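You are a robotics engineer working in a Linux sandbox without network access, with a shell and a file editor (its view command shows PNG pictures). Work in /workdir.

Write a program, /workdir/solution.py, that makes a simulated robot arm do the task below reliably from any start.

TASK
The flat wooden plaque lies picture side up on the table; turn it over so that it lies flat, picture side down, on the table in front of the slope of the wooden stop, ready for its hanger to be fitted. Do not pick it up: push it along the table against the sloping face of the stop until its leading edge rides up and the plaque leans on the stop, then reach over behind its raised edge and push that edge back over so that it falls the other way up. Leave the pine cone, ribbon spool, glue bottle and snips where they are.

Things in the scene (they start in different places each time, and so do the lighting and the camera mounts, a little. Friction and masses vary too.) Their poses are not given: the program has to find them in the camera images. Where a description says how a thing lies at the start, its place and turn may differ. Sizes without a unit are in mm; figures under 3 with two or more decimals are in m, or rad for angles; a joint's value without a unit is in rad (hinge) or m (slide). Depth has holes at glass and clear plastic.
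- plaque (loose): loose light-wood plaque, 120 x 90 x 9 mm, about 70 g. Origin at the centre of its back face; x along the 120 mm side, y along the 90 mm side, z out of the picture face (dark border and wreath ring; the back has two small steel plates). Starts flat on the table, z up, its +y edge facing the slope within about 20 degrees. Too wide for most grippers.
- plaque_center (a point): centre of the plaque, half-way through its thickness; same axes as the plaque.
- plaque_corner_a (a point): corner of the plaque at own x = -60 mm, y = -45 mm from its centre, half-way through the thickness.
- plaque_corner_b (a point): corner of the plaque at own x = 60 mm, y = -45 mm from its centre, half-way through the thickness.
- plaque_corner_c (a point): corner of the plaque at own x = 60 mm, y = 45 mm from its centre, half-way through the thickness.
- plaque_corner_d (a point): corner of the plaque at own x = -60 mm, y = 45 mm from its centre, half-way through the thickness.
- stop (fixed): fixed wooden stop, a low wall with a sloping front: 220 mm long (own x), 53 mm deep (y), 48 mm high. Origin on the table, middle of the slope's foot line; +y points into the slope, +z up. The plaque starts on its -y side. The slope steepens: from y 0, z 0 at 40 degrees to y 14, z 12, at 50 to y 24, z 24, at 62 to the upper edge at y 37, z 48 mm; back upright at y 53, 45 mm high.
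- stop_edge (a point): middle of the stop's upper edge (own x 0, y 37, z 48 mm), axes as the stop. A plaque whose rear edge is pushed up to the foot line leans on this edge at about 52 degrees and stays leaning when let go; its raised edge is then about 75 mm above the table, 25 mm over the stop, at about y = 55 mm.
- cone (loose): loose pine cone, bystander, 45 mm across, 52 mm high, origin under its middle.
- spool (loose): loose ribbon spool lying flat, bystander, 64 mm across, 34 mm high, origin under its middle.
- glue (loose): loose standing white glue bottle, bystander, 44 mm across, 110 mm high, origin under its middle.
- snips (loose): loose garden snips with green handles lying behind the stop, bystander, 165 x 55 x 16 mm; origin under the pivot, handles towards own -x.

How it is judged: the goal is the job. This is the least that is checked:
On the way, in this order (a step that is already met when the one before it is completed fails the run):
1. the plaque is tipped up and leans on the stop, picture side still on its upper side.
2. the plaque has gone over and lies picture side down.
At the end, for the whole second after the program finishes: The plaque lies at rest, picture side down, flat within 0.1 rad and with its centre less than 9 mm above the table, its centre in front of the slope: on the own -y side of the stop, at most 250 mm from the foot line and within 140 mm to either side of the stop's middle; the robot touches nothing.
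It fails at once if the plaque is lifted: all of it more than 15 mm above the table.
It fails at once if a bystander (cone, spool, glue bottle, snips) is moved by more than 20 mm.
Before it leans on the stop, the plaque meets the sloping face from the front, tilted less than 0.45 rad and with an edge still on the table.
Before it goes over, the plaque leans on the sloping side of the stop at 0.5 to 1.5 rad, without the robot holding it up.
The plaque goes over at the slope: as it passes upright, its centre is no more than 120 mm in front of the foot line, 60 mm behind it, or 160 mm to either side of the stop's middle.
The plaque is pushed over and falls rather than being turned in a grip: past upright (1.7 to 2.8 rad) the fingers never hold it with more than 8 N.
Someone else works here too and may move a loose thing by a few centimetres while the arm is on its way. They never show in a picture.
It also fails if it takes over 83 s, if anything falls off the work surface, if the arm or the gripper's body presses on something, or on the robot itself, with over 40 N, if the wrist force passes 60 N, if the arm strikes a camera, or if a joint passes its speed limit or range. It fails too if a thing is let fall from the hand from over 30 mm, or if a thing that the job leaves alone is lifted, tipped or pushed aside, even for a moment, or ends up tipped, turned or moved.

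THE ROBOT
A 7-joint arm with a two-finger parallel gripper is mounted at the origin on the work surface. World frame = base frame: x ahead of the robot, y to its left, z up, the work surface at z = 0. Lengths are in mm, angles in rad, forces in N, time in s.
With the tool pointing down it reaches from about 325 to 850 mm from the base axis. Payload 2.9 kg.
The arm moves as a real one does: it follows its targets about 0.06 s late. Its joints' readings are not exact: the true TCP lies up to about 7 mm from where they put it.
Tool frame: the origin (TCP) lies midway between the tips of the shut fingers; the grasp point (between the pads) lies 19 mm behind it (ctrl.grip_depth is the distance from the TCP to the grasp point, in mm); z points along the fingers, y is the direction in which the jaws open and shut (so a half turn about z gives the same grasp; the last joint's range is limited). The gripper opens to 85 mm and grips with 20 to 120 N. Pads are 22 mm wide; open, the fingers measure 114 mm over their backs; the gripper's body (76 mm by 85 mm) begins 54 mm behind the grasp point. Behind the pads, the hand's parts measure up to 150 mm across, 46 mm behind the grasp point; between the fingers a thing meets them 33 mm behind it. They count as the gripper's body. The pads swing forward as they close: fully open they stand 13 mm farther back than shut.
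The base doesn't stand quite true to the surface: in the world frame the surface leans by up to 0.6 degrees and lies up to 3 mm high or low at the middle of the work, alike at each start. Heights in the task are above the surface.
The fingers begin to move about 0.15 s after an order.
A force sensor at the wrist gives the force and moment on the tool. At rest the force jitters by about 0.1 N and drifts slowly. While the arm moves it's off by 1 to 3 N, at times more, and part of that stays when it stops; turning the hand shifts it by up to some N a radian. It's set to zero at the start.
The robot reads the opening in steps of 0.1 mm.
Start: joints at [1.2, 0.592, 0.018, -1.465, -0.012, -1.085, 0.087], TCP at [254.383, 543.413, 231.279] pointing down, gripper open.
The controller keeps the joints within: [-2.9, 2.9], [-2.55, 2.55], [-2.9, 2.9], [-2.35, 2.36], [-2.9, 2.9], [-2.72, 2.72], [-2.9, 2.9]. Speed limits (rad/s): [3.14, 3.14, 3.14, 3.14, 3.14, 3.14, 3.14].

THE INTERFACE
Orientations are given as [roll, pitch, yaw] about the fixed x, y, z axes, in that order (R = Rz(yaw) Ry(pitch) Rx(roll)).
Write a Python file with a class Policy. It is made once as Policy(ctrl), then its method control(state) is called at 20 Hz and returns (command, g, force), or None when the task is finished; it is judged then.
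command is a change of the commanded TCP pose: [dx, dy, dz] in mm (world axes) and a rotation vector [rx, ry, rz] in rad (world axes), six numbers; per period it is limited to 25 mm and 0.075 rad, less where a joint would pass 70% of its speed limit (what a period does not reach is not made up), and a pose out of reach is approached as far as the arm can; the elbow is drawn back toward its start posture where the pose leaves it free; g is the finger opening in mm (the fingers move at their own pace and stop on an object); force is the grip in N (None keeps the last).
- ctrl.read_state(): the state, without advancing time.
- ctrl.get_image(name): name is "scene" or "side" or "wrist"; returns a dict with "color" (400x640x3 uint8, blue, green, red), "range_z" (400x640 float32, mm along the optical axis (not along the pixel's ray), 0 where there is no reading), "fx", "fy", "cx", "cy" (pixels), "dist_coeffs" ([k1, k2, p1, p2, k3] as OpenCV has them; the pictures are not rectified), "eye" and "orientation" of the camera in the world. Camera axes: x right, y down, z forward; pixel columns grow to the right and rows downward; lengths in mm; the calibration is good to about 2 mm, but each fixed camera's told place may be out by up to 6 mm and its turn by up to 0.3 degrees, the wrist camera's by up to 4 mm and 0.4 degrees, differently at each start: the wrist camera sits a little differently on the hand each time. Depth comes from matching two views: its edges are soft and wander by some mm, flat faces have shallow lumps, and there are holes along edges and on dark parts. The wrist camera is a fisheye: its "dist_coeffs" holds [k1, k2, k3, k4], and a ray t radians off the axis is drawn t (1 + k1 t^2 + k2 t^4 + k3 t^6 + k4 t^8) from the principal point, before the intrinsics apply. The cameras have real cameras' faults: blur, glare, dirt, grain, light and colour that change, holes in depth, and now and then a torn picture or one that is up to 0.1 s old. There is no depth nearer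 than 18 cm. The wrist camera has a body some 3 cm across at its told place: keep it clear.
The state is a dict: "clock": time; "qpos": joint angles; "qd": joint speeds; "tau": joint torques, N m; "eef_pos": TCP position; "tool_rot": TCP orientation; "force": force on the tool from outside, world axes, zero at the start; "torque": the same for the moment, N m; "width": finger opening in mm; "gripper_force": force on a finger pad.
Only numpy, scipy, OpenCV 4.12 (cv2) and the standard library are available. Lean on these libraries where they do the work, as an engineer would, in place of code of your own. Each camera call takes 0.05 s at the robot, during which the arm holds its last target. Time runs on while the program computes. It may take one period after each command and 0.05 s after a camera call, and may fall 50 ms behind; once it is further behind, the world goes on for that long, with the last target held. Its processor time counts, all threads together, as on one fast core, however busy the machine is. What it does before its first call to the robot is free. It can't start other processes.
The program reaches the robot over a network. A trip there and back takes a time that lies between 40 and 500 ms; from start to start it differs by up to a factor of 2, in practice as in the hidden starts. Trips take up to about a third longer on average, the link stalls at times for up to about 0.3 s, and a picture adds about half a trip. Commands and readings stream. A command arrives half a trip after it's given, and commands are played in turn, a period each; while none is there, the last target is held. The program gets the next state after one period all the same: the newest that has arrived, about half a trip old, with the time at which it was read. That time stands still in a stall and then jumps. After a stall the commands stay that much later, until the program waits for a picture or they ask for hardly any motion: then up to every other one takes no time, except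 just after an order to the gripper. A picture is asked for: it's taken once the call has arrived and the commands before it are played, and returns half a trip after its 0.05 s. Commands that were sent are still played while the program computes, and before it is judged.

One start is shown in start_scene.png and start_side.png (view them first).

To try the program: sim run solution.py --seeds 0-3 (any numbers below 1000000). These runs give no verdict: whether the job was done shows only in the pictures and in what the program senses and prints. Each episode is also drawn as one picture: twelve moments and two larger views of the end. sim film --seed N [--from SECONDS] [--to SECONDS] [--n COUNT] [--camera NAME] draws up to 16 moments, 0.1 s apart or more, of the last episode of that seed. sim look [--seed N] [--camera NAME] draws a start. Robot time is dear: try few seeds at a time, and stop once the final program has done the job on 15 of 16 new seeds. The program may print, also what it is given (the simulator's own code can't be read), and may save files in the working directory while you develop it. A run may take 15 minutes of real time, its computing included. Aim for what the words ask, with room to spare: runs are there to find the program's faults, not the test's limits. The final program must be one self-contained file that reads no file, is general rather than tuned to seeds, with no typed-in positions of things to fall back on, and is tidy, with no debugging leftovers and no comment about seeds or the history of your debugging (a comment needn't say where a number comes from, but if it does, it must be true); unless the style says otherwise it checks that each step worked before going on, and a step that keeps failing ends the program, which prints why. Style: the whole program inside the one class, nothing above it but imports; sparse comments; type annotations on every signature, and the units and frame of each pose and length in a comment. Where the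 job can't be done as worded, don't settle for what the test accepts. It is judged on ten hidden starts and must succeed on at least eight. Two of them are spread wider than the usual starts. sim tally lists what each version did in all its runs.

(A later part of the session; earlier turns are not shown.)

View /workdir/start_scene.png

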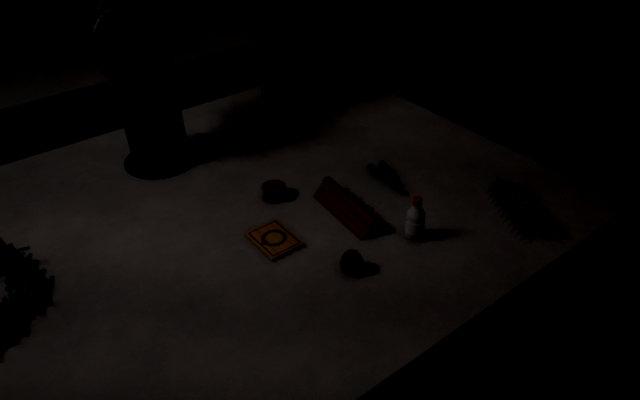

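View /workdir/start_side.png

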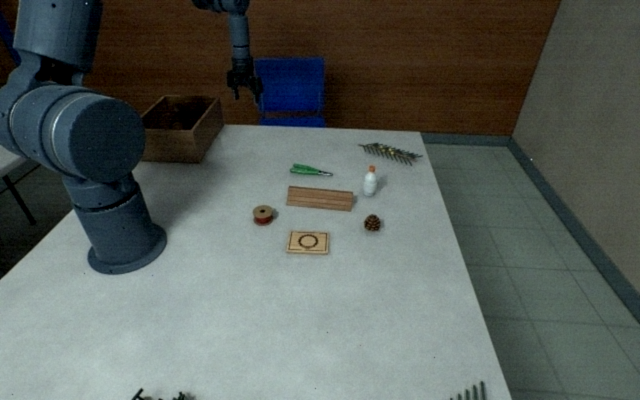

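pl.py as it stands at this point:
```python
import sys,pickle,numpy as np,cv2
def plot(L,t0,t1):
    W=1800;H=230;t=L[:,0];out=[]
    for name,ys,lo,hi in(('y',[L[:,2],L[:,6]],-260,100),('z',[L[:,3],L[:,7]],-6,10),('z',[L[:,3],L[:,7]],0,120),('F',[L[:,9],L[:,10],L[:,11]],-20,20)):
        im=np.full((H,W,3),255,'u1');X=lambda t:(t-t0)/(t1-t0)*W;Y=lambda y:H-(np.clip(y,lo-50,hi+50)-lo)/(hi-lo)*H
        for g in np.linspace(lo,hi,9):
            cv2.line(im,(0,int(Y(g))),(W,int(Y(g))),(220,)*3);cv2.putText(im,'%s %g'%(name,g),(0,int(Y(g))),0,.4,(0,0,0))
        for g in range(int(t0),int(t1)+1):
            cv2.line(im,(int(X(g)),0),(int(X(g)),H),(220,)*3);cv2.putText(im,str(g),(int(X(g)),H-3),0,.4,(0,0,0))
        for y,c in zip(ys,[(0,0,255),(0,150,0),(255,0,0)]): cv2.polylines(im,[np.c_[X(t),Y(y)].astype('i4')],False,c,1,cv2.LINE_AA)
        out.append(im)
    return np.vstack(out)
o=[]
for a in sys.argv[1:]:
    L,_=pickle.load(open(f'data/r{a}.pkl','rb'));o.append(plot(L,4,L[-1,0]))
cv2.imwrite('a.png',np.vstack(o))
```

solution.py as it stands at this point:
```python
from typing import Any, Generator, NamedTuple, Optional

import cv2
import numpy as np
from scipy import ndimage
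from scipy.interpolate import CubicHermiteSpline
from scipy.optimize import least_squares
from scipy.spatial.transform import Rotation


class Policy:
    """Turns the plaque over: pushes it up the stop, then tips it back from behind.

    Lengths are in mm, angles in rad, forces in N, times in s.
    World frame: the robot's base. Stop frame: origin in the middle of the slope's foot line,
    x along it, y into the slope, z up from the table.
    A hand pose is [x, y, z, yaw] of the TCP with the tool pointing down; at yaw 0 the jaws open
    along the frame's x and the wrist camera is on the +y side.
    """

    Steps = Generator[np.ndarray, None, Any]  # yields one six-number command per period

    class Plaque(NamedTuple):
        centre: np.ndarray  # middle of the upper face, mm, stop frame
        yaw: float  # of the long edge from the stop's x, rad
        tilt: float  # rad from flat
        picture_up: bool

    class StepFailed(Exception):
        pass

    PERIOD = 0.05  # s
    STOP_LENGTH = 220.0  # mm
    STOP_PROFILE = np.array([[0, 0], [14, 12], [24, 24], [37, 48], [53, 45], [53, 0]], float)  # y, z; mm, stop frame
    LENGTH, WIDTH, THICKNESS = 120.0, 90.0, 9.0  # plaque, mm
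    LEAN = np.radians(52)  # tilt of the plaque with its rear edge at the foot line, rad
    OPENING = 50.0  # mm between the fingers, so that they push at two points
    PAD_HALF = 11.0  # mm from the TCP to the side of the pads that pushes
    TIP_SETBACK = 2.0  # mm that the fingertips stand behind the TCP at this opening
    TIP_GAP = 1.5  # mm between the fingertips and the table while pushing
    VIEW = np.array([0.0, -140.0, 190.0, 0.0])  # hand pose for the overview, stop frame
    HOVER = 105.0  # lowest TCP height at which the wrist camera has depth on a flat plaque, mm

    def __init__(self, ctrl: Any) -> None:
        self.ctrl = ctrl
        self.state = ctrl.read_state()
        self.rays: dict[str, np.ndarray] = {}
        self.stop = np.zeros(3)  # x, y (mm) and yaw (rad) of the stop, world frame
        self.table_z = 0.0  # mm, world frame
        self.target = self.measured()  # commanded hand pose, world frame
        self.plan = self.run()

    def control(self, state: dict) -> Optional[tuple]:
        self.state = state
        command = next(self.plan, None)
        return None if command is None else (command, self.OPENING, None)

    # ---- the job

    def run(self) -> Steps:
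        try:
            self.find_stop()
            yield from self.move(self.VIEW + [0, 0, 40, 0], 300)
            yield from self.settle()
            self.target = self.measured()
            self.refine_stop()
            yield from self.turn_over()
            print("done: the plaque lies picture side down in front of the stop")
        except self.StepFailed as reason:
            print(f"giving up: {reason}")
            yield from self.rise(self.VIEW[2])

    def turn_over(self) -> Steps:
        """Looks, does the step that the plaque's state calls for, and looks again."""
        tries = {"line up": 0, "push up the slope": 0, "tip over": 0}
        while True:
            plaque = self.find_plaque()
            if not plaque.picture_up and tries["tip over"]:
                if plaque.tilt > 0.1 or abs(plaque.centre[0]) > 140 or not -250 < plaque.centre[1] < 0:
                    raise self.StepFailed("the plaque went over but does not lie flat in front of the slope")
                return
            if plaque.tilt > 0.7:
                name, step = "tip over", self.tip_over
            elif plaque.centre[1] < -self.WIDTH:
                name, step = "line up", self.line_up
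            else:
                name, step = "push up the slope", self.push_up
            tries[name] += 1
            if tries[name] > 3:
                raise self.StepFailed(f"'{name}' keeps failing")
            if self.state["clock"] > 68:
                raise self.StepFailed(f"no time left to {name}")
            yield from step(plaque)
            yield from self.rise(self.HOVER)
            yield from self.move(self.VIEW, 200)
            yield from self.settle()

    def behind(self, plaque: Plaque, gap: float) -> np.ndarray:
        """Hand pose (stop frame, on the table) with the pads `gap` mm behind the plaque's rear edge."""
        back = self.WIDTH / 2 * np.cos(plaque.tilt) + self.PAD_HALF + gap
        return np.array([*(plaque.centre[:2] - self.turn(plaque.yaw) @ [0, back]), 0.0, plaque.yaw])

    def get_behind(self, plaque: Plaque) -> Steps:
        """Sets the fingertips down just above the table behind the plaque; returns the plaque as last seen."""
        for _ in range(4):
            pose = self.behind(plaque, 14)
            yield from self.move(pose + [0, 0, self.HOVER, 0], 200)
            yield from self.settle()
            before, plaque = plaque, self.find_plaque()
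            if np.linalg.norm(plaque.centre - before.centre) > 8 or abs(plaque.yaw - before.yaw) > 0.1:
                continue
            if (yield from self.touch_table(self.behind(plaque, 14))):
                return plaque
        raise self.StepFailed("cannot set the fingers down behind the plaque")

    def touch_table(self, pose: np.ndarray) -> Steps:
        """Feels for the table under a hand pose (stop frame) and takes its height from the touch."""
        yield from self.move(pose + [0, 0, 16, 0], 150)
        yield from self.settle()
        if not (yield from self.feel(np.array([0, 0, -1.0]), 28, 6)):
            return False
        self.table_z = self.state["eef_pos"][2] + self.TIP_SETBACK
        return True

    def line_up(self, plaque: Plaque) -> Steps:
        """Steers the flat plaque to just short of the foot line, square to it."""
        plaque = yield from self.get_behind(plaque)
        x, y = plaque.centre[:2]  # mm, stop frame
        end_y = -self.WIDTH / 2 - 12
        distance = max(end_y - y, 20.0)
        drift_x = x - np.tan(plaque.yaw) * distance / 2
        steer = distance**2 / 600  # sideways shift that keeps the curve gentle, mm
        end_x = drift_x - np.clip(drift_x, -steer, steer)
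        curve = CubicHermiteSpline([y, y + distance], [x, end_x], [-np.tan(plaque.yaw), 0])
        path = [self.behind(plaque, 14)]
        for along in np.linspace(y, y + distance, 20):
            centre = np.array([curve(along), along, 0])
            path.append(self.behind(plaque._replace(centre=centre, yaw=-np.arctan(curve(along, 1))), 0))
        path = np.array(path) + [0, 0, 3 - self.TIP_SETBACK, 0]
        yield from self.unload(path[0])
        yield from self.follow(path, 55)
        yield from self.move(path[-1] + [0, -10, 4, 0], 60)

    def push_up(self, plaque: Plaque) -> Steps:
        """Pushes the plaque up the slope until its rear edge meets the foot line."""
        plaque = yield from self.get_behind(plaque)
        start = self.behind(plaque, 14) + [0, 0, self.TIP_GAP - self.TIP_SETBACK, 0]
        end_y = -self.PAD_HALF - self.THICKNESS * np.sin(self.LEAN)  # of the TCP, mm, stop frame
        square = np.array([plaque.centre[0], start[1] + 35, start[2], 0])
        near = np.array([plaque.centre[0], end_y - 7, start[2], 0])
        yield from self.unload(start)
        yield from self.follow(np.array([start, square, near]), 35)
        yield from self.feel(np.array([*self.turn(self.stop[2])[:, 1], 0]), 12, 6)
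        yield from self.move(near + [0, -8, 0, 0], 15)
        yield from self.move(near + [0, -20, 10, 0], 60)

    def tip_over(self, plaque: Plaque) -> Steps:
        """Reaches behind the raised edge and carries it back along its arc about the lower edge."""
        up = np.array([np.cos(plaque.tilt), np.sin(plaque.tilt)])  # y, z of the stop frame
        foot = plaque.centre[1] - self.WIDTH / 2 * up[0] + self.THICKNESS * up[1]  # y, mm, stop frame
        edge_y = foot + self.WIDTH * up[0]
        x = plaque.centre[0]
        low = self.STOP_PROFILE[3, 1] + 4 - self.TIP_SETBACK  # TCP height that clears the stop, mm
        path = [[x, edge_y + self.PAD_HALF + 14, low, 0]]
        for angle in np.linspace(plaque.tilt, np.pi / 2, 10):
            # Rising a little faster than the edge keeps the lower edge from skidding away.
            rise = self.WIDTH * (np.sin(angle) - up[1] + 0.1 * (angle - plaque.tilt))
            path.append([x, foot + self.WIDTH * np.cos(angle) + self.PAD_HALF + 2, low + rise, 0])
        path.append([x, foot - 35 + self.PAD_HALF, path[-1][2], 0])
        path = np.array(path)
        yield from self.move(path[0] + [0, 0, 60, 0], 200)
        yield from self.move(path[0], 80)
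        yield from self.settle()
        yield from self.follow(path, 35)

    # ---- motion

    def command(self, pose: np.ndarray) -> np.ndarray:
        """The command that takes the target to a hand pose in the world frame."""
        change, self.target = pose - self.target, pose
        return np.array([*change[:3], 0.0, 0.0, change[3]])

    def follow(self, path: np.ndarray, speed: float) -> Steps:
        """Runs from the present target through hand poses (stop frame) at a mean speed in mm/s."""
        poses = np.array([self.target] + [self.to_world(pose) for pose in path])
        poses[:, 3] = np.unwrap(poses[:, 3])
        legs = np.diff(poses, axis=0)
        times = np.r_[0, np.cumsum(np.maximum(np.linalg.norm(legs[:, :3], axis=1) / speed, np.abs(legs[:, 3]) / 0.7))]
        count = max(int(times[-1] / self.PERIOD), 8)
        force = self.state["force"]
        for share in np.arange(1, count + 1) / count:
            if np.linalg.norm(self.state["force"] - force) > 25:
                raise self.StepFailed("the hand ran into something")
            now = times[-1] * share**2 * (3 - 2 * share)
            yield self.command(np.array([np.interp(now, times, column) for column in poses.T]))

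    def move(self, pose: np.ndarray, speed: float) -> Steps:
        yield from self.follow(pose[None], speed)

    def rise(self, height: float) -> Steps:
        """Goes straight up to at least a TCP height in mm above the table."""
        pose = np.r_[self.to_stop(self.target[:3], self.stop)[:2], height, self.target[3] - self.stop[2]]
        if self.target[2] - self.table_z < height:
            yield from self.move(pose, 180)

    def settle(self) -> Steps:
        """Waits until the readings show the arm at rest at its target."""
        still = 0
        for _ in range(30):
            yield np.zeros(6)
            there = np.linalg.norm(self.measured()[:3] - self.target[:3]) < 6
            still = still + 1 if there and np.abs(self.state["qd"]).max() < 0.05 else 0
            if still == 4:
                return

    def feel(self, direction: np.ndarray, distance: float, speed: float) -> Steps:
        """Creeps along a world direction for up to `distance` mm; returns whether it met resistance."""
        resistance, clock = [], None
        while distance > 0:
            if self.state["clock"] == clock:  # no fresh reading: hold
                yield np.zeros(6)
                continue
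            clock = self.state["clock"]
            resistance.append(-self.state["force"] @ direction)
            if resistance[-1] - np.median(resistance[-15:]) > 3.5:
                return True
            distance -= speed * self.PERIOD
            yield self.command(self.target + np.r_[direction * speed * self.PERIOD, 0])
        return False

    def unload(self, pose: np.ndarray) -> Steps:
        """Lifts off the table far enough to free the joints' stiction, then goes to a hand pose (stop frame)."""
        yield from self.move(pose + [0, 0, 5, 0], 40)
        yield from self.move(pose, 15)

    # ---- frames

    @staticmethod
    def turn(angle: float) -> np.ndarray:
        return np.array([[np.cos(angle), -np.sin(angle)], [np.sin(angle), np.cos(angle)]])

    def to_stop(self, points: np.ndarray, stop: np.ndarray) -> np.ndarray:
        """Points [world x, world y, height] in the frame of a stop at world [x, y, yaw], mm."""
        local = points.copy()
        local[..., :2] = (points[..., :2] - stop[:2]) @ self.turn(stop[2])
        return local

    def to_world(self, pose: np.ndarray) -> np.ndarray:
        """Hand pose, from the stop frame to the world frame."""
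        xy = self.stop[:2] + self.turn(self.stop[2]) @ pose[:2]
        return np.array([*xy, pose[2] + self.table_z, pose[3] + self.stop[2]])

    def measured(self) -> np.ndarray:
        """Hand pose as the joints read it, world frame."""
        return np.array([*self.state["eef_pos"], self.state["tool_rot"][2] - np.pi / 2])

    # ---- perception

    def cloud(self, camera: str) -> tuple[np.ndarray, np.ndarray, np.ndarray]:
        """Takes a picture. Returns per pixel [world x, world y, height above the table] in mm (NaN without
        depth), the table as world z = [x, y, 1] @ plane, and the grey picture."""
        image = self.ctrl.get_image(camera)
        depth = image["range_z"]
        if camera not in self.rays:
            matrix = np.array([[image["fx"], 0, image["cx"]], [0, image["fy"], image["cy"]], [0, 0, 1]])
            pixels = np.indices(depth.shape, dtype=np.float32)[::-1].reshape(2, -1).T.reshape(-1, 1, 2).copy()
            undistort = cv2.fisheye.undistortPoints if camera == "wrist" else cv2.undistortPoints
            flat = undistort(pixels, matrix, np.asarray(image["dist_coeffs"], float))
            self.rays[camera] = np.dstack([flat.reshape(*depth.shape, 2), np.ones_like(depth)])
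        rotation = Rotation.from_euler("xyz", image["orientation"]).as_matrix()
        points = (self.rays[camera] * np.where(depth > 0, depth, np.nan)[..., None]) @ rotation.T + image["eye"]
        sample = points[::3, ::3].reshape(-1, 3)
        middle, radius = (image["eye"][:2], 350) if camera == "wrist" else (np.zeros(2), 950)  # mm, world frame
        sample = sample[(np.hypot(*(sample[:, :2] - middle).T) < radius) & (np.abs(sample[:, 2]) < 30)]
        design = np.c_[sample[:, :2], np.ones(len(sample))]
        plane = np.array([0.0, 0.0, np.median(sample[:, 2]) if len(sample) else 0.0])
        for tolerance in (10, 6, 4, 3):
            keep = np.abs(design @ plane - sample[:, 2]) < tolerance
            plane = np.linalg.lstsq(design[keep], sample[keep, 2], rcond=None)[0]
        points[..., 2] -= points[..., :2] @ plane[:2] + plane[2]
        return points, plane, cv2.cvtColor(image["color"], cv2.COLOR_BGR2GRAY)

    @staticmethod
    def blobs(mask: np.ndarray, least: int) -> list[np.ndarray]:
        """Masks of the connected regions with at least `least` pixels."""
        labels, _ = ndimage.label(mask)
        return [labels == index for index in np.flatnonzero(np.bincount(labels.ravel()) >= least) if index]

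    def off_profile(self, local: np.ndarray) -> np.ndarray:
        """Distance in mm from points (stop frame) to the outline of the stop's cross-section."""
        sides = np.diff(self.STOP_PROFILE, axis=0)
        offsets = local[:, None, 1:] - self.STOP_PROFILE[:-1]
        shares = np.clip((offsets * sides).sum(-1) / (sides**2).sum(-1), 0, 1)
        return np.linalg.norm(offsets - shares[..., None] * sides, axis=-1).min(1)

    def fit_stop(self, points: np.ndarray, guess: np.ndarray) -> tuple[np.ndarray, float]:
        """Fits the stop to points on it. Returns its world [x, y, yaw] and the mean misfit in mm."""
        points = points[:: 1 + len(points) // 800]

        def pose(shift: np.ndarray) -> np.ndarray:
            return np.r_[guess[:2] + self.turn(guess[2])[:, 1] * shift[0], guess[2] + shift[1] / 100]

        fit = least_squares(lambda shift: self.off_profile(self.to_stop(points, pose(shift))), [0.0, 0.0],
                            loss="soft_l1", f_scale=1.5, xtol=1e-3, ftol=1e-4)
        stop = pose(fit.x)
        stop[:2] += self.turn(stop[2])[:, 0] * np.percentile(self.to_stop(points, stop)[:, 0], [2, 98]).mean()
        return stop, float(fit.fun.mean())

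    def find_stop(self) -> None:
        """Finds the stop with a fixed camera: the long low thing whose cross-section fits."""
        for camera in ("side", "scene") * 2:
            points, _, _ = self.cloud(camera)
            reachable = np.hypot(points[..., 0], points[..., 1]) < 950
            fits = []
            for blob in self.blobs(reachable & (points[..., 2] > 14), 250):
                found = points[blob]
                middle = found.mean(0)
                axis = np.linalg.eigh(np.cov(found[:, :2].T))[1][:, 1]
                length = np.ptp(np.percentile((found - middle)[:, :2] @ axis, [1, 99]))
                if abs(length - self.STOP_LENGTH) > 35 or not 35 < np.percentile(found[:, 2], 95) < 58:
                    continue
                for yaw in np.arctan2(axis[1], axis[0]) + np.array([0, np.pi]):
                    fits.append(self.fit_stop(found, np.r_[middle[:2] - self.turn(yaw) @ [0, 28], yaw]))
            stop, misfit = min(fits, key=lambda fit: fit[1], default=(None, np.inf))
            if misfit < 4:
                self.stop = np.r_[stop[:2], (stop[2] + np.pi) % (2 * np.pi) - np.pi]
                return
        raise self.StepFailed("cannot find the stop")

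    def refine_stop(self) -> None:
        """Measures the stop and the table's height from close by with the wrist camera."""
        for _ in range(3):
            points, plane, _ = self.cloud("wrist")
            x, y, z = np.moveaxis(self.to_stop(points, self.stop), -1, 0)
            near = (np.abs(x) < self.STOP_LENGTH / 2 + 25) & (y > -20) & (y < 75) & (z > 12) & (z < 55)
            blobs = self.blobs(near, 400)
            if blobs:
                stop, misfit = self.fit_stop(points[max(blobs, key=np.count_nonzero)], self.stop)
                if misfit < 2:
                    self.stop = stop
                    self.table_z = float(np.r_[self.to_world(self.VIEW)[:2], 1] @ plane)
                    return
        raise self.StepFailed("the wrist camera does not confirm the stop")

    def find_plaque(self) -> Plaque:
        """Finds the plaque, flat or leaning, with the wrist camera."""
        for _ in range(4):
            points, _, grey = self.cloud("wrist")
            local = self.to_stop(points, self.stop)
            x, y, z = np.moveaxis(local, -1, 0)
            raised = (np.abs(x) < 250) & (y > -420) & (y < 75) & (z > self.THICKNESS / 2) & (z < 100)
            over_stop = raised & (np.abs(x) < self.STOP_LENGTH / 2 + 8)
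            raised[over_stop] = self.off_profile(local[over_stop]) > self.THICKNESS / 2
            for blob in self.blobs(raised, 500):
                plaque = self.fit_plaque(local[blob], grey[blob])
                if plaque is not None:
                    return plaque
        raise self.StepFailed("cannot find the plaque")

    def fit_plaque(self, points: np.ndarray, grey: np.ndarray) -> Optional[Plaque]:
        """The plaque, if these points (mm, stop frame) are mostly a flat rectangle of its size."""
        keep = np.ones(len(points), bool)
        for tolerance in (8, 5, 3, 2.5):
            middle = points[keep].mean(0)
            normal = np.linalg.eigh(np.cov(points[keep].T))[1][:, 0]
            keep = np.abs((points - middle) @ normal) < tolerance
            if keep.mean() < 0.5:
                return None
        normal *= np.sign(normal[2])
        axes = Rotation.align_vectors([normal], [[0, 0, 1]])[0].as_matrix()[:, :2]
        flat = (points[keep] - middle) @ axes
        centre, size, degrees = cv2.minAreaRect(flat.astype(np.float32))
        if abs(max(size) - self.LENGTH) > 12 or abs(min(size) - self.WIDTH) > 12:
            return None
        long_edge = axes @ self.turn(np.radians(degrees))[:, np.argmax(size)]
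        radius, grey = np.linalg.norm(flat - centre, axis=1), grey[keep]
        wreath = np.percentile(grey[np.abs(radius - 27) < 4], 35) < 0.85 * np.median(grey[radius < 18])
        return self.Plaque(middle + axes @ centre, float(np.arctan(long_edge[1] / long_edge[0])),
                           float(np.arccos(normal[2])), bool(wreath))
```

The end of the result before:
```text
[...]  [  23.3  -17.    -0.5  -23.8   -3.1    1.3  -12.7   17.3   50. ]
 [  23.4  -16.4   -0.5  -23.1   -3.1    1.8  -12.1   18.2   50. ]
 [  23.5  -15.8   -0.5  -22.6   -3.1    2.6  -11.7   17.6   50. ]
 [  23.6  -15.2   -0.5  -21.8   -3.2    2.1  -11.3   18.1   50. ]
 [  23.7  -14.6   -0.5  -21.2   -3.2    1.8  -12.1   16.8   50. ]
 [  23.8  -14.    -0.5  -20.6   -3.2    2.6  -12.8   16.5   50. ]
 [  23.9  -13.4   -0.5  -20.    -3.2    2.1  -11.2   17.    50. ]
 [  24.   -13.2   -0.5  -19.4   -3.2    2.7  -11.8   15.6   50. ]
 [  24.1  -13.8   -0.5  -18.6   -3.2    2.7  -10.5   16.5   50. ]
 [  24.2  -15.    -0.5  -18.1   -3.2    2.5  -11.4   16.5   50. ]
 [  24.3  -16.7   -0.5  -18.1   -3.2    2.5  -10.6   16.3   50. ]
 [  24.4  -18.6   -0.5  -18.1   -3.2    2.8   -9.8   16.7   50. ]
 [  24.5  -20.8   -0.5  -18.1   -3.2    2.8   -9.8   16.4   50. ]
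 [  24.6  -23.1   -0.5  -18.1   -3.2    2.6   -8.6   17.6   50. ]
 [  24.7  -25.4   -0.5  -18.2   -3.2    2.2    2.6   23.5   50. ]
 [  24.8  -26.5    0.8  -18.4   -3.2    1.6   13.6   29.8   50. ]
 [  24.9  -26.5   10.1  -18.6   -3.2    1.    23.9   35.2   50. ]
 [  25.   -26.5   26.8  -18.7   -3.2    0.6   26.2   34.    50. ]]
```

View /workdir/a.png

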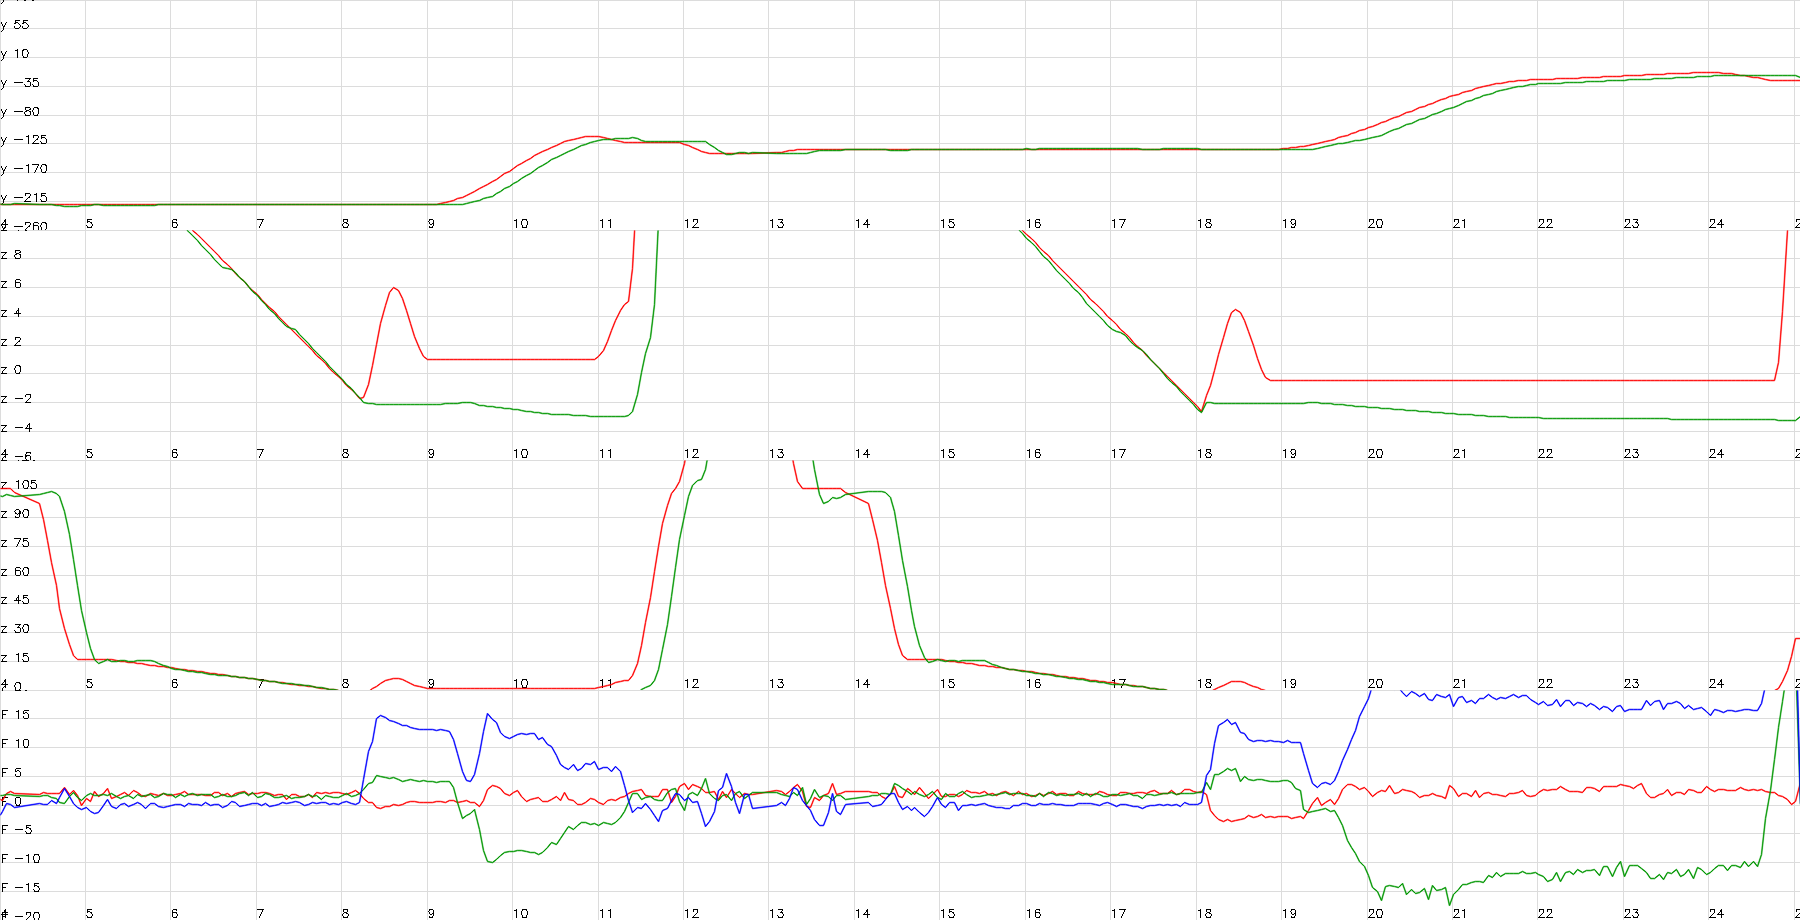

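```bash
cd /workdir; python3 - <<'E'
import re
s=open('solution.py').read()
a=s.index("    def get_behind(");b=s.index("    def tip_over(")
s=s[:a]+'''    def get_behind(self, plaque: Plaque) -> Steps:
        """Brings the fingertips to just above the table behind the plaque; returns the plaque as last seen."""
        for _ in range(3):
            pose = self.behind(plaque, self.STANDOFF)
            yield from self.move(pose + [0, 0, self.HOVER, 0], 200)
            yield from self.move(pose + [0, 0, 14, 0], 130)
            yield from self.settle()
            touched = yield from self.feel(np.array([0, 0, -1.0]), 26, 6)
            touch = self.to_stop(self.state["eef_pos"], self.stop) + [0, 0, self.TIP_SETBACK]
            yield from self.rise(self.HOVER)
            yield from self.settle()
            before, plaque = plaque, self.find_plaque()
            moved = np.linalg.norm(plaque.centre - before.centre) > 7 or abs(plaque.yaw - before.yaw) > 0.1
            if moved or not touched:
                continue
            self.note_touch(touch)
            pose = self.behind(plaque, self.STANDOFF)
            yield from self.move(pose + [0, 0, 14, 0], 130)
            yield from self.settle()
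            drop = 14 + self.TIP_SETBACK - self.TIP_GAP - 1
            if not (yield from self.feel(np.array([0, 0, -1.0]), drop, 12)):
                return plaque
            yield from self.rise(self.HOVER)
            yield from self.settle()
            plaque = self.find_plaque()
        raise self.StepFailed("cannot set the fingers down behind the plaque")

    def note_touch(self, touch: np.ndarray) -> None:
        """Fits the table's height and its slope towards the stop to the touches [stop x, stop y, world z], mm."""
        self.touches.append(touch)
        _, along, height = (np.array(self.touches) - touch).T
        slope = np.clip(along @ height / (along @ along + 25**2), -0.015, 0.015)
        self.table = np.array([slope, touch[2] - slope * touch[1]])

    def line_up(self, plaque: Plaque) -> Steps:
        """Steers the flat plaque to just short of the foot line, square to it."""
        plaque = yield from self.get_behind(plaque)
        x, y = plaque.centre[:2]  # mm, stop frame
        end_y = -self.WIDTH / 2 - 12
        distance = max(end_y - y, 20.0)
        drift_x = x - np.tan(plaque.yaw) * distance / 2
        steer = distance**2 / 600  # sideways shift that keeps the curve gentle, mm
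        end_x = drift_x - np.clip(drift_x, -steer, steer)
        curve = CubicHermiteSpline([y, y + distance], [x, end_x], [-np.tan(plaque.yaw), 0])
        path = [self.behind(plaque, self.STANDOFF)]
        for along in np.linspace(y, y + distance, 20):
            centre = np.array([curve(along), along, 0])
            path.append(self.behind(plaque._replace(centre=centre, yaw=-np.arctan(curve(along, 1))), 0))
        path = np.array(path) + [0, 0, self.TIP_GAP + 1 - self.TIP_SETBACK, 0]
        yield from self.follow(path, 45, hold_height=True)
        yield from self.settle()
        yield from self.move(path[-1] + [0, -12, 8, 0], 40)

    def push_up(self, plaque: Plaque) -> Steps:
        """Pushes the plaque up the slope until its rear edge meets the foot line."""
        plaque = yield from self.get_behind(plaque)
        start = self.behind(plaque, self.STANDOFF) + [0, 0, self.TIP_GAP - self.TIP_SETBACK, 0]
        end_y = -self.PAD_HALF - self.THICKNESS * np.sin(self.LEAN)  # of the TCP, mm, stop frame
        square = np.array([plaque.centre[0], start[1] + 35, start[2], 0])
        near = np.array([plaque.centre[0], end_y - 7, start[2], 0])
        yield from self.follow(np.array([start, square, near]), 30, hold_height=True)
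        yield from self.feel(np.array([*self.turn(self.stop[2])[:, 1], 0]), 13, 6)
        yield from self.move(near + [0, -8, 3, 0], 15)
        yield from self.move(near + [0, -20, 12, 0], 40)

'''+s[b:]
a=s.index("    def follow(");b=s.index("    def move(")
s=s[:a]+'''    def follow(self, path: np.ndarray, speed: float, hold_height: bool = False) -> Steps:
        """Runs from the present target through hand poses (stop frame) at a mean speed in mm/s.
        With `hold_height` the readings are used to keep the TCP at the last pose's height over the table."""
        poses = np.array([self.target] + [self.to_world(pose) for pose in path])
        poses[:, 3] = np.unwrap(poses[:, 3])
        legs = np.diff(poses, axis=0)
        times = np.r_[0, np.cumsum(np.maximum(np.linalg.norm(legs[:, :3], axis=1) / speed, np.abs(legs[:, 3]) / 0.7))]
        count = max(int(times[-1] / self.PERIOD), 8)
        force, lift = self.state["force"], 0.0
        for share in np.arange(1, count + 1) / count:
            if path[-1, 2] < self.HOVER and np.linalg.norm(self.state["force"] - force) > 25:
                raise self.StepFailed("the hand ran into something")
            if hold_height:
                lift = np.clip(lift + 0.08 * (path[-1, 2] - self.from_world(self.measured())[2]), -4, 6)
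            now = times[-1] * share**2 * (3 - 2 * share)
            yield self.command(np.array([np.interp(now, times, column) for column in poses.T]) + [0, 0, lift, 0])

'''+s[b:]
s=s.replace('''        pose = np.r_[self.to_stop(self.target[:3], self.stop)[:2], height, self.target[3] - self.stop[2]]
        if self.target[2] - self.table_z < height:
            yield from self.move(pose, 180)
''','''        x, y, z, yaw = self.from_world(self.target)
        if z < height:
            yield from self.move(np.array([x, y, height, yaw]), 150)
''')
a=s.index("    def unload(");b=s.index("    # ---- frames")
s=s[:a]+s[b:]
s=s.replace('''pose[2] + self.table_z, pose[3] + self.stop[2]])
''','''pose[2] + np.polyval(self.table, pose[1]), pose[3] + self.stop[2]])

    def from_world(self, pose: np.ndarray) -> np.ndarray:
        """Hand pose, from the world frame to the stop frame."""
        x, y, z = self.to_stop(pose[:3], self.stop)
        return np.array([x, y, z - np.polyval(self.table, y), pose[3] - self.stop[2]])
''')
s=s.replace("        self.table_z = 0.0  # mm, world frame\n","        self.table = np.zeros(2)  # the table's world z in mm, as a line in the stop frame's y\n        self.touches: list[np.ndarray] = []\n")
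s=s.replace("self.table_z = float(np.r_[self.to_world(self.VIEW)[:2], 1] @ plane)","self.table = np.array([0.0, np.r_[self.to_world(self.VIEW)[:2], 1] @ plane])")
s=s.replace("    TIP_GAP = 1.5 ","    STANDOFF = 14.0  # mm between the pads and the plaque when the hand comes down\n    TIP_GAP = 2.2 ")
s=s.replace("resistance[-15:]","resistance[-25:]")
open('solution.py','w').write(s)
s=open('dbg.py').read()
s=re.sub(r"def loc\(s,p\):.*","def loc(s,p): return s.from_world(p)",s).replace("s.table_z","s.table[1]")
s+="    def note_touch(s,t):\n        super().note_touch(t);s.say('touch',t.round(2),s.table.round(4))\n"
open('dbg.py','w').write(s)
E
cat solution.py dbg.py > t.py; sim run t.py --seeds 0-1; python3 pl.py 1 2
```

View /workdir/a.png

```text
seed 0: ran (40.86 s)
  peaks (forces smoothed over 0.04 s; joint_speed as a share of its limit): {'wrist_N': 19.61, 'joint_speed': 0.33}
  printed:
    0.0 stop [610.422 215.141   2.793] 5.13
    0.0 stop [583.641 141.219   5.936] 3.64
    2.5 stop [588.653 140.846  -0.327] 1.01
    2.5 plaque [  16.  -120.3    9. ] yaw 8.1 tilt 0.1 True
    7.6 feel True [  26.5 -189.9   -3.8    0.1]
    8.6 plaque [  16.3 -120.1    9.1] yaw 8.0 tilt 0.0 True
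    8.6 touch [  26.5  -189.9     3.12] [0.     3.1174]
    11.0 feel False [  26.9 -189.2    2.2    0.1]
    15.0 plaque [  4.  -60.1   9.2] yaw 1.1 tilt 0.1 True
    19.4 feel True [   5.5 -130.2   -2.5    0. ]
    20.5 plaque [  5.  -58.8   9.1] yaw 1.9 tilt 0.1 True
    20.5 touch [   5.53 -130.22    2.6 ] [-0.0074  1.6427]
    22.8 feel False [   8.3 -129.1    1.9    0. ]
    28.8 feel False [  5.8 -13.2   0.8  -0. ]
    32.3 plaque [ 4.2 20.2 40.7] yaw 0.2 tilt 51.6 True
    39.3 plaque [  4.5 -55.3   9.1] yaw -0.3 tilt 0.1 False
    done: the plaque lies picture side down in front of the stop
    log 2
seed 1: ran (26.75 s)
  peaks (forces smoothed over 0.04 s; joint_speed as a share of its limit): {'wrist_N': 25.73, 'joint_speed': 0.46}
  printed:
    0.0 stop [528.169 207.027  -2.814] 4.95
    0.0 stop [553.498 132.413   0.326] 3.34
    2.6 stop [550.973 129.513   0.325] 1.05
    2.6 plaque [  -8.3 -150.7    9.1] yaw -3.0 tilt 0.1 True
    7.4 feel True [ -11.6 -220.3   -1.7   -0.1]
    8.4 plaque [  -9.3 -150.     9.1] yaw -3.0 tilt 0.2 True
    8.4 touch [ -11.57 -220.26    3.63] [0.     3.6262]
    10.8 feel False [ -12.4 -219.5    1.5   -0.1]
    15.2 plaque [  1.4 -60.4   9.1] yaw 0.5 tilt 0.1 True
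    19.5 feel True [   1.7 -129.8   -2.8    0. ]
    20.6 plaque [  1.6 -60.6   9.1] yaw 0.3 tilt 0.0 True
    20.6 touch [   1.73 -129.84    2.8 ] [-0.0085  1.69  ]
    23.0 feel False [   2.8 -130.8    1.7    0. ]
    giving up: the hand ran into something
    log 1
seed 0 drawn, picture: /workdir/pics/film_13_0.png
seed 1 drawn, picture: /workdir/pics/film_13_1.png
2 run
```

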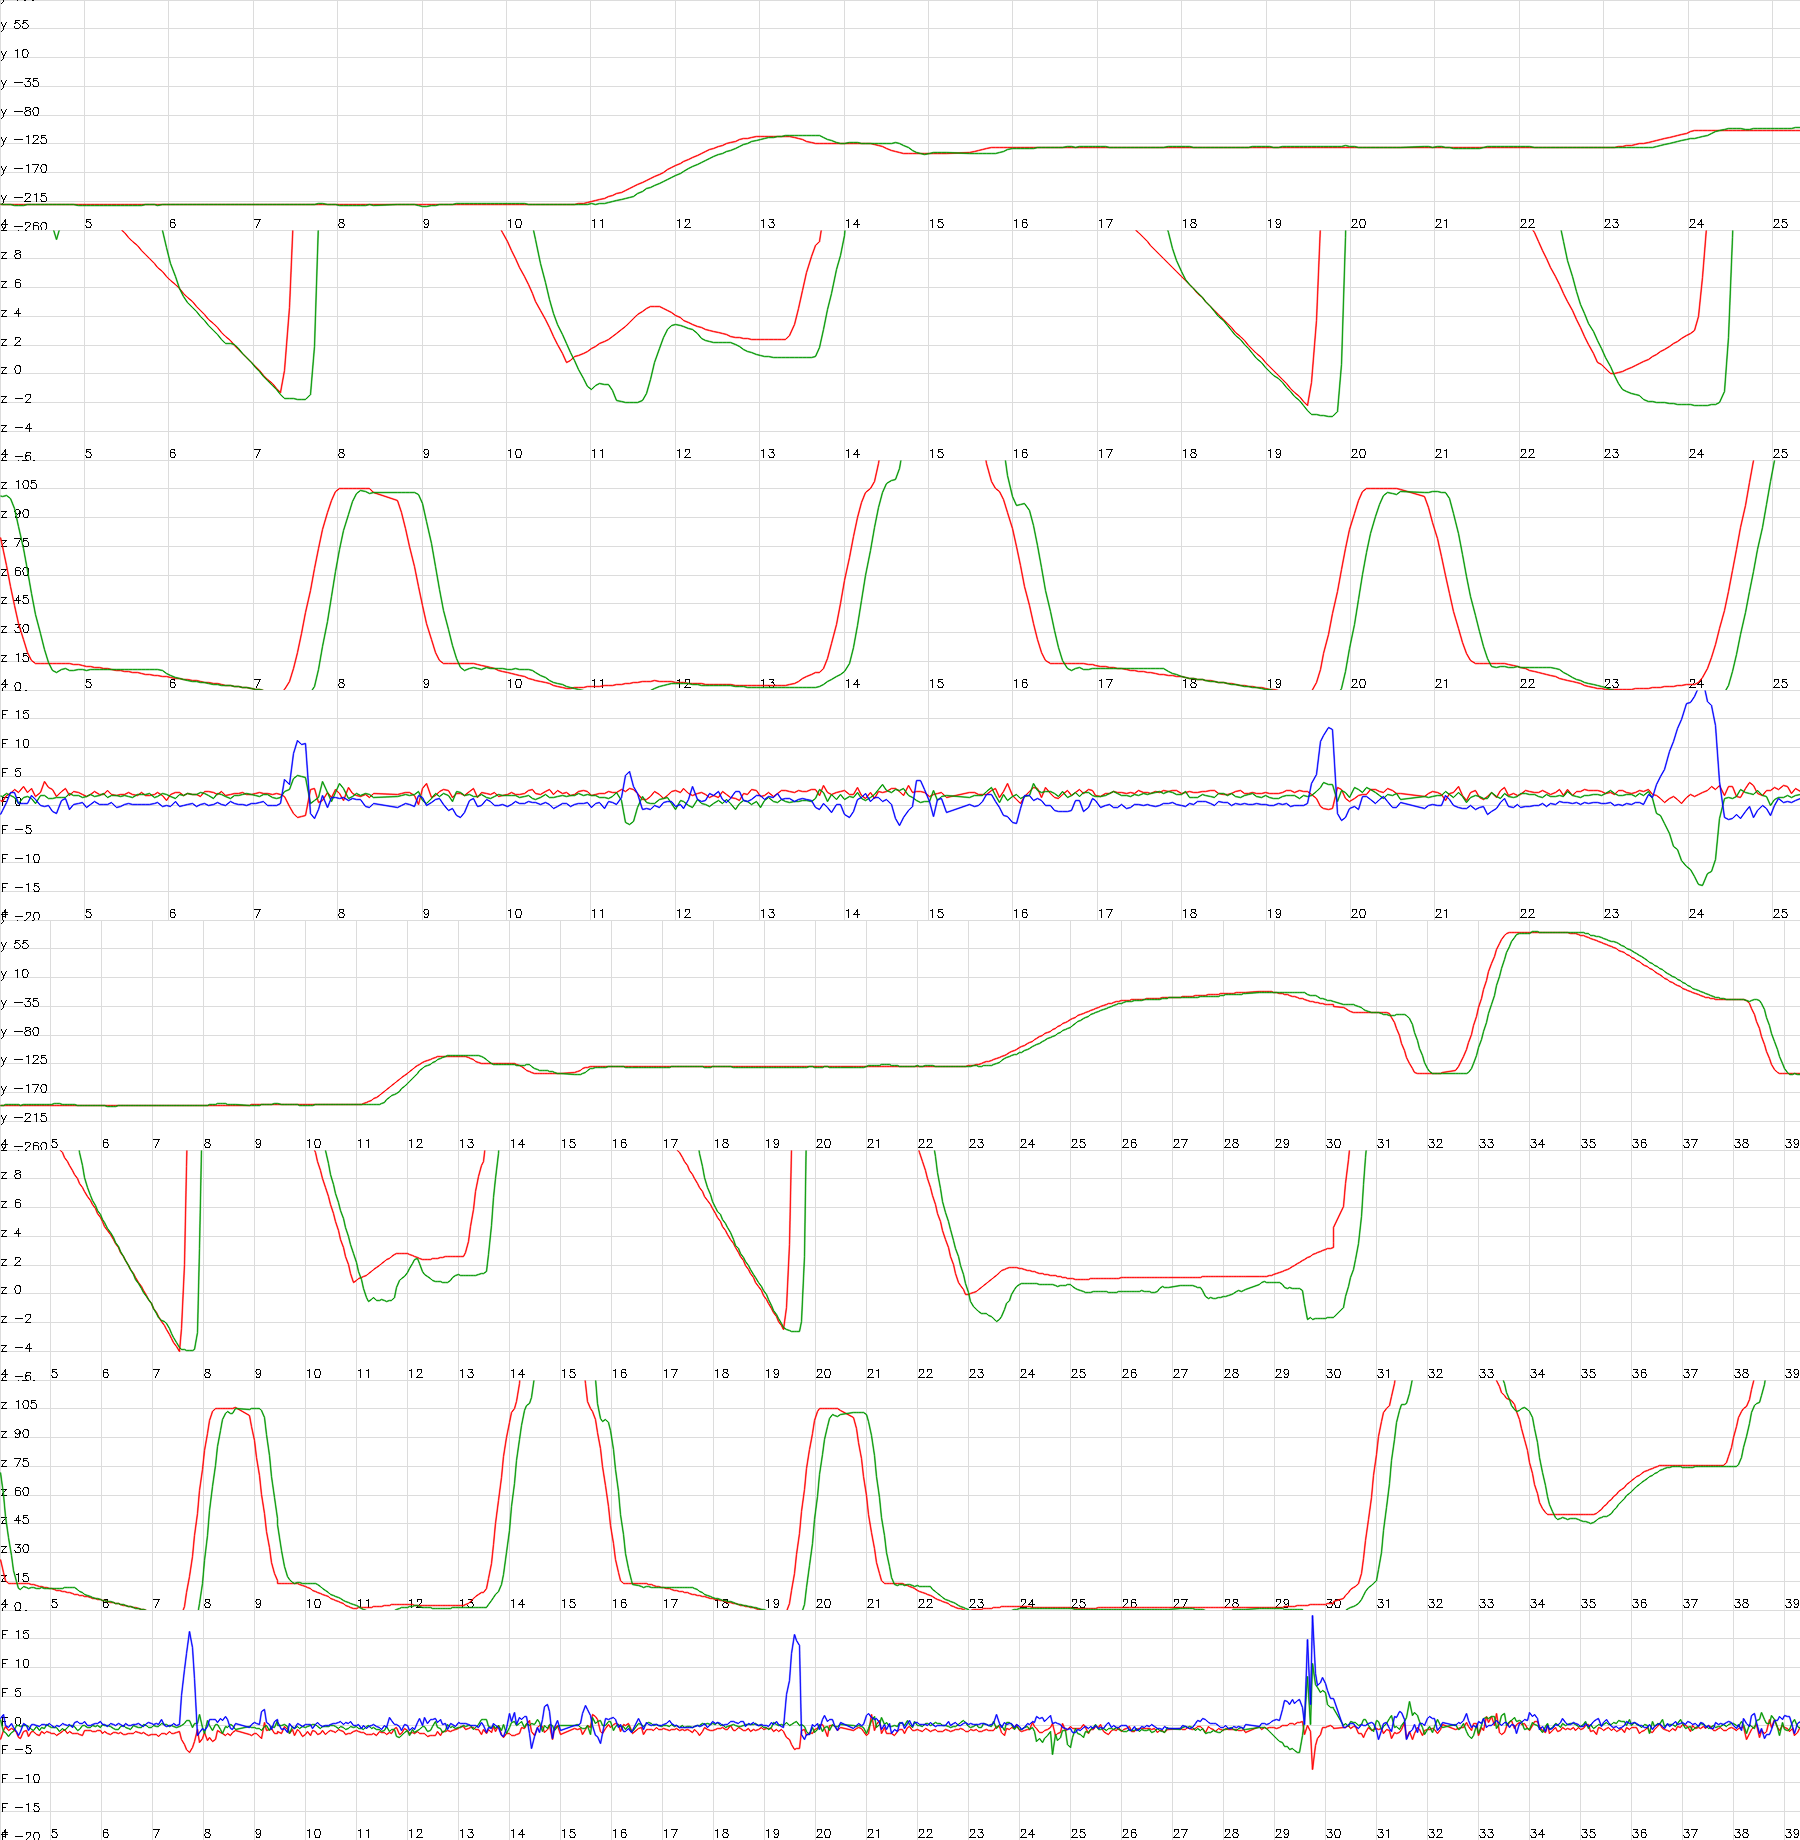

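```bash
cd /workdir; sim film --seed 0 --from 35 --to 38 --n 12 --camera scene; python3 -c "
import pickle,numpy as np,cv2
L,I=pickle.load(open('data/r2.pkl','rb'))
cv2.imwrite('b.png',np.vstack([np.hstack([cv2.resize(I[k][3]['color'][60:240,220:420],None,fx=3,fy=3,interpolation=cv2.INTER_CUBIC) for k in ks]) for ks in((2,3,4),(5,6,7))]))"
```

View /workdir/b.png

```text
picture: /workdir/pics/part_1_0.png
```

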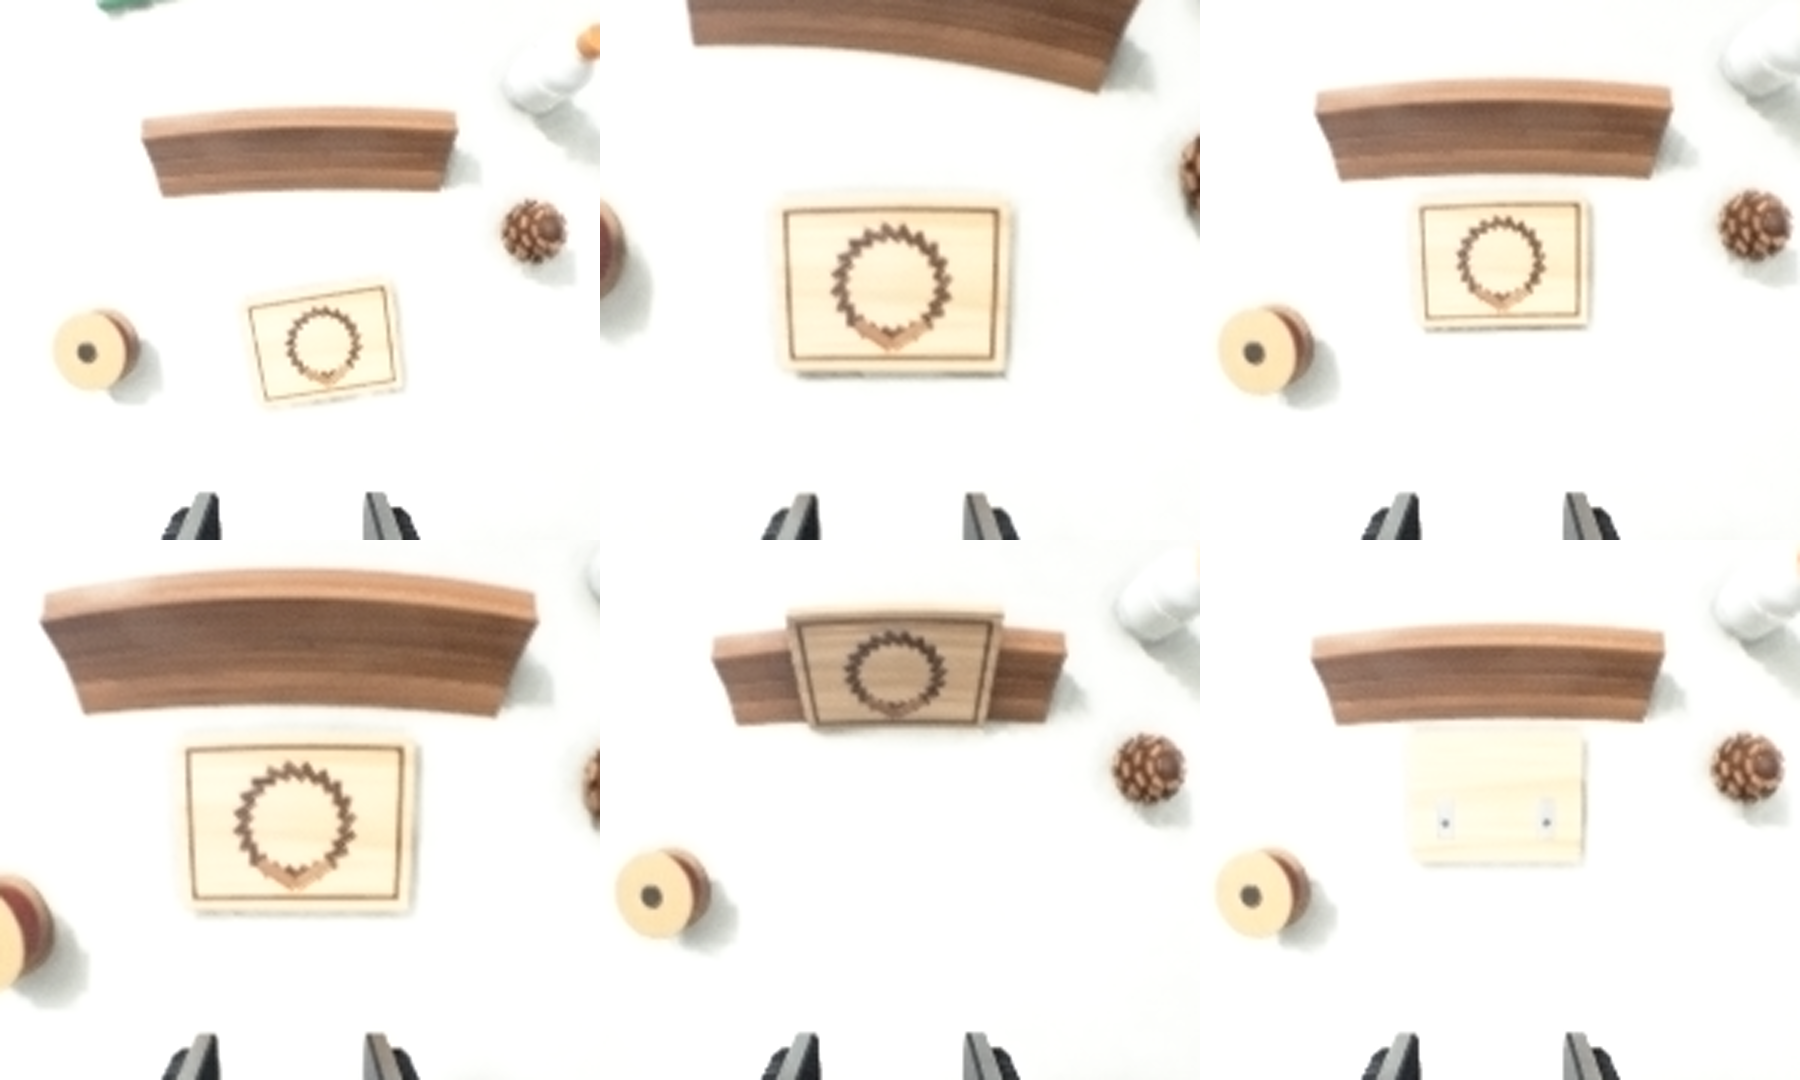

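```bash
cd /workdir; cat > off.py <<'E'
import pickle,numpy as np,glob,time
np.set_printoptions(suppress=True)
from solution import Policy
class C:
    def __init__(s,d): s.d=d
    def read_state(s): return s.d['st']
    def get_image(s,n): return s.d[s.force]
class P(Policy):
    def fit_stop(s,p,g):
        r=super().fit_stop(p,g);e=s.off_profile(s.to_stop(p,r[0]));print('    ',len(p),r[0].round(2),round(r[1],2),np.median(e).round(2));return r
for i in range(6):
    d=pickle.load(open(f'data/c{i}.pkl','rb'))
    for cam in('side','scene'):
        c=C(d);c.force=cam;p=P(c);print(i,cam);t=time.process_time()
        try:p.find_stop()
        except Exception as e:print(e)
        print('   t',round(time.process_time()-t,2))
E
python3 off.py | awk '!s[$0]++'
```

```text
0 side
     923 [498.5  233.87  -3.09] 5.59 4.43
     923 [502.54 156.66   0.06] 4.28 2.49
cannot find the stop
   t 0.7
0 scene
     1425 [493.61 235.88  -3.1 ] 5.12 4.25
     1425 [496.84 157.29   0.04] 3.76 2.32
     2040 [ 339.21 -431.37    2.94] 8.23 7.26
     2040 [ 324.6  -507.92    6.13] 8.88 6.79
   t 0.32
1 side
     991 [609.18 215.78   2.79] 4.92 4.08
     991 [582.33 141.89   5.93] 3.45 2.08
   t 0.2
1 scene
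     1322 [607.73 216.92   2.79] 4.23 3.56
     1322 [580.52 142.57   5.93] 2.85 1.82
2 side
     895 [589.54 259.69   2.85] 4.81 4.2
     895 [566.86 185.13   5.98] 3.66 2.37
   t 0.19
2 scene
     1211 [589.55 260.37   2.84] 4.1 3.49
     1211 [567.71 185.52   6.01] 2.84 1.97
3 side
     1045 [527.93 207.51  -2.8 ] 5.21 4.06
     1045 [554.11 133.38   0.34] 3.97 2.02
3 scene
     1607 [527.62 204.8   -2.81] 5.03 4.17
     1607 [553.1  130.42   0.34] 3.51 2.22
     1273 [ 344.25 -413.59    2.89] 5.28 4.66
     1273 [ 325.14 -492.57    6.08] 5.51 5.03
   t 0.3
4 side
     979 [575.34 229.75   2.99] 5.0 4.25
     979 [563.69 152.51   6.14] 3.24 1.84
4 scene
     1267 [571.36 228.88   3.01] 4.16 3.52
     1267 [560.57 150.98   6.14] 3.02 1.96
5 side
     819 [594.78 311.78   2.84] 5.3 4.47
     819 [571.88 237.59   5.99] 4.04 2.48
     1229 [ 288.09 -409.74   -3.12] 5.67 4.36
     1229 [ 291.11 -490.11    0.06] 6.46 4.71
   t 0.89
5 scene
     1134 [586.18 316.68   2.84] 4.01 3.46
     1134 [563.08 241.82   5.99] 2.88 2.0
   t 0.17
```

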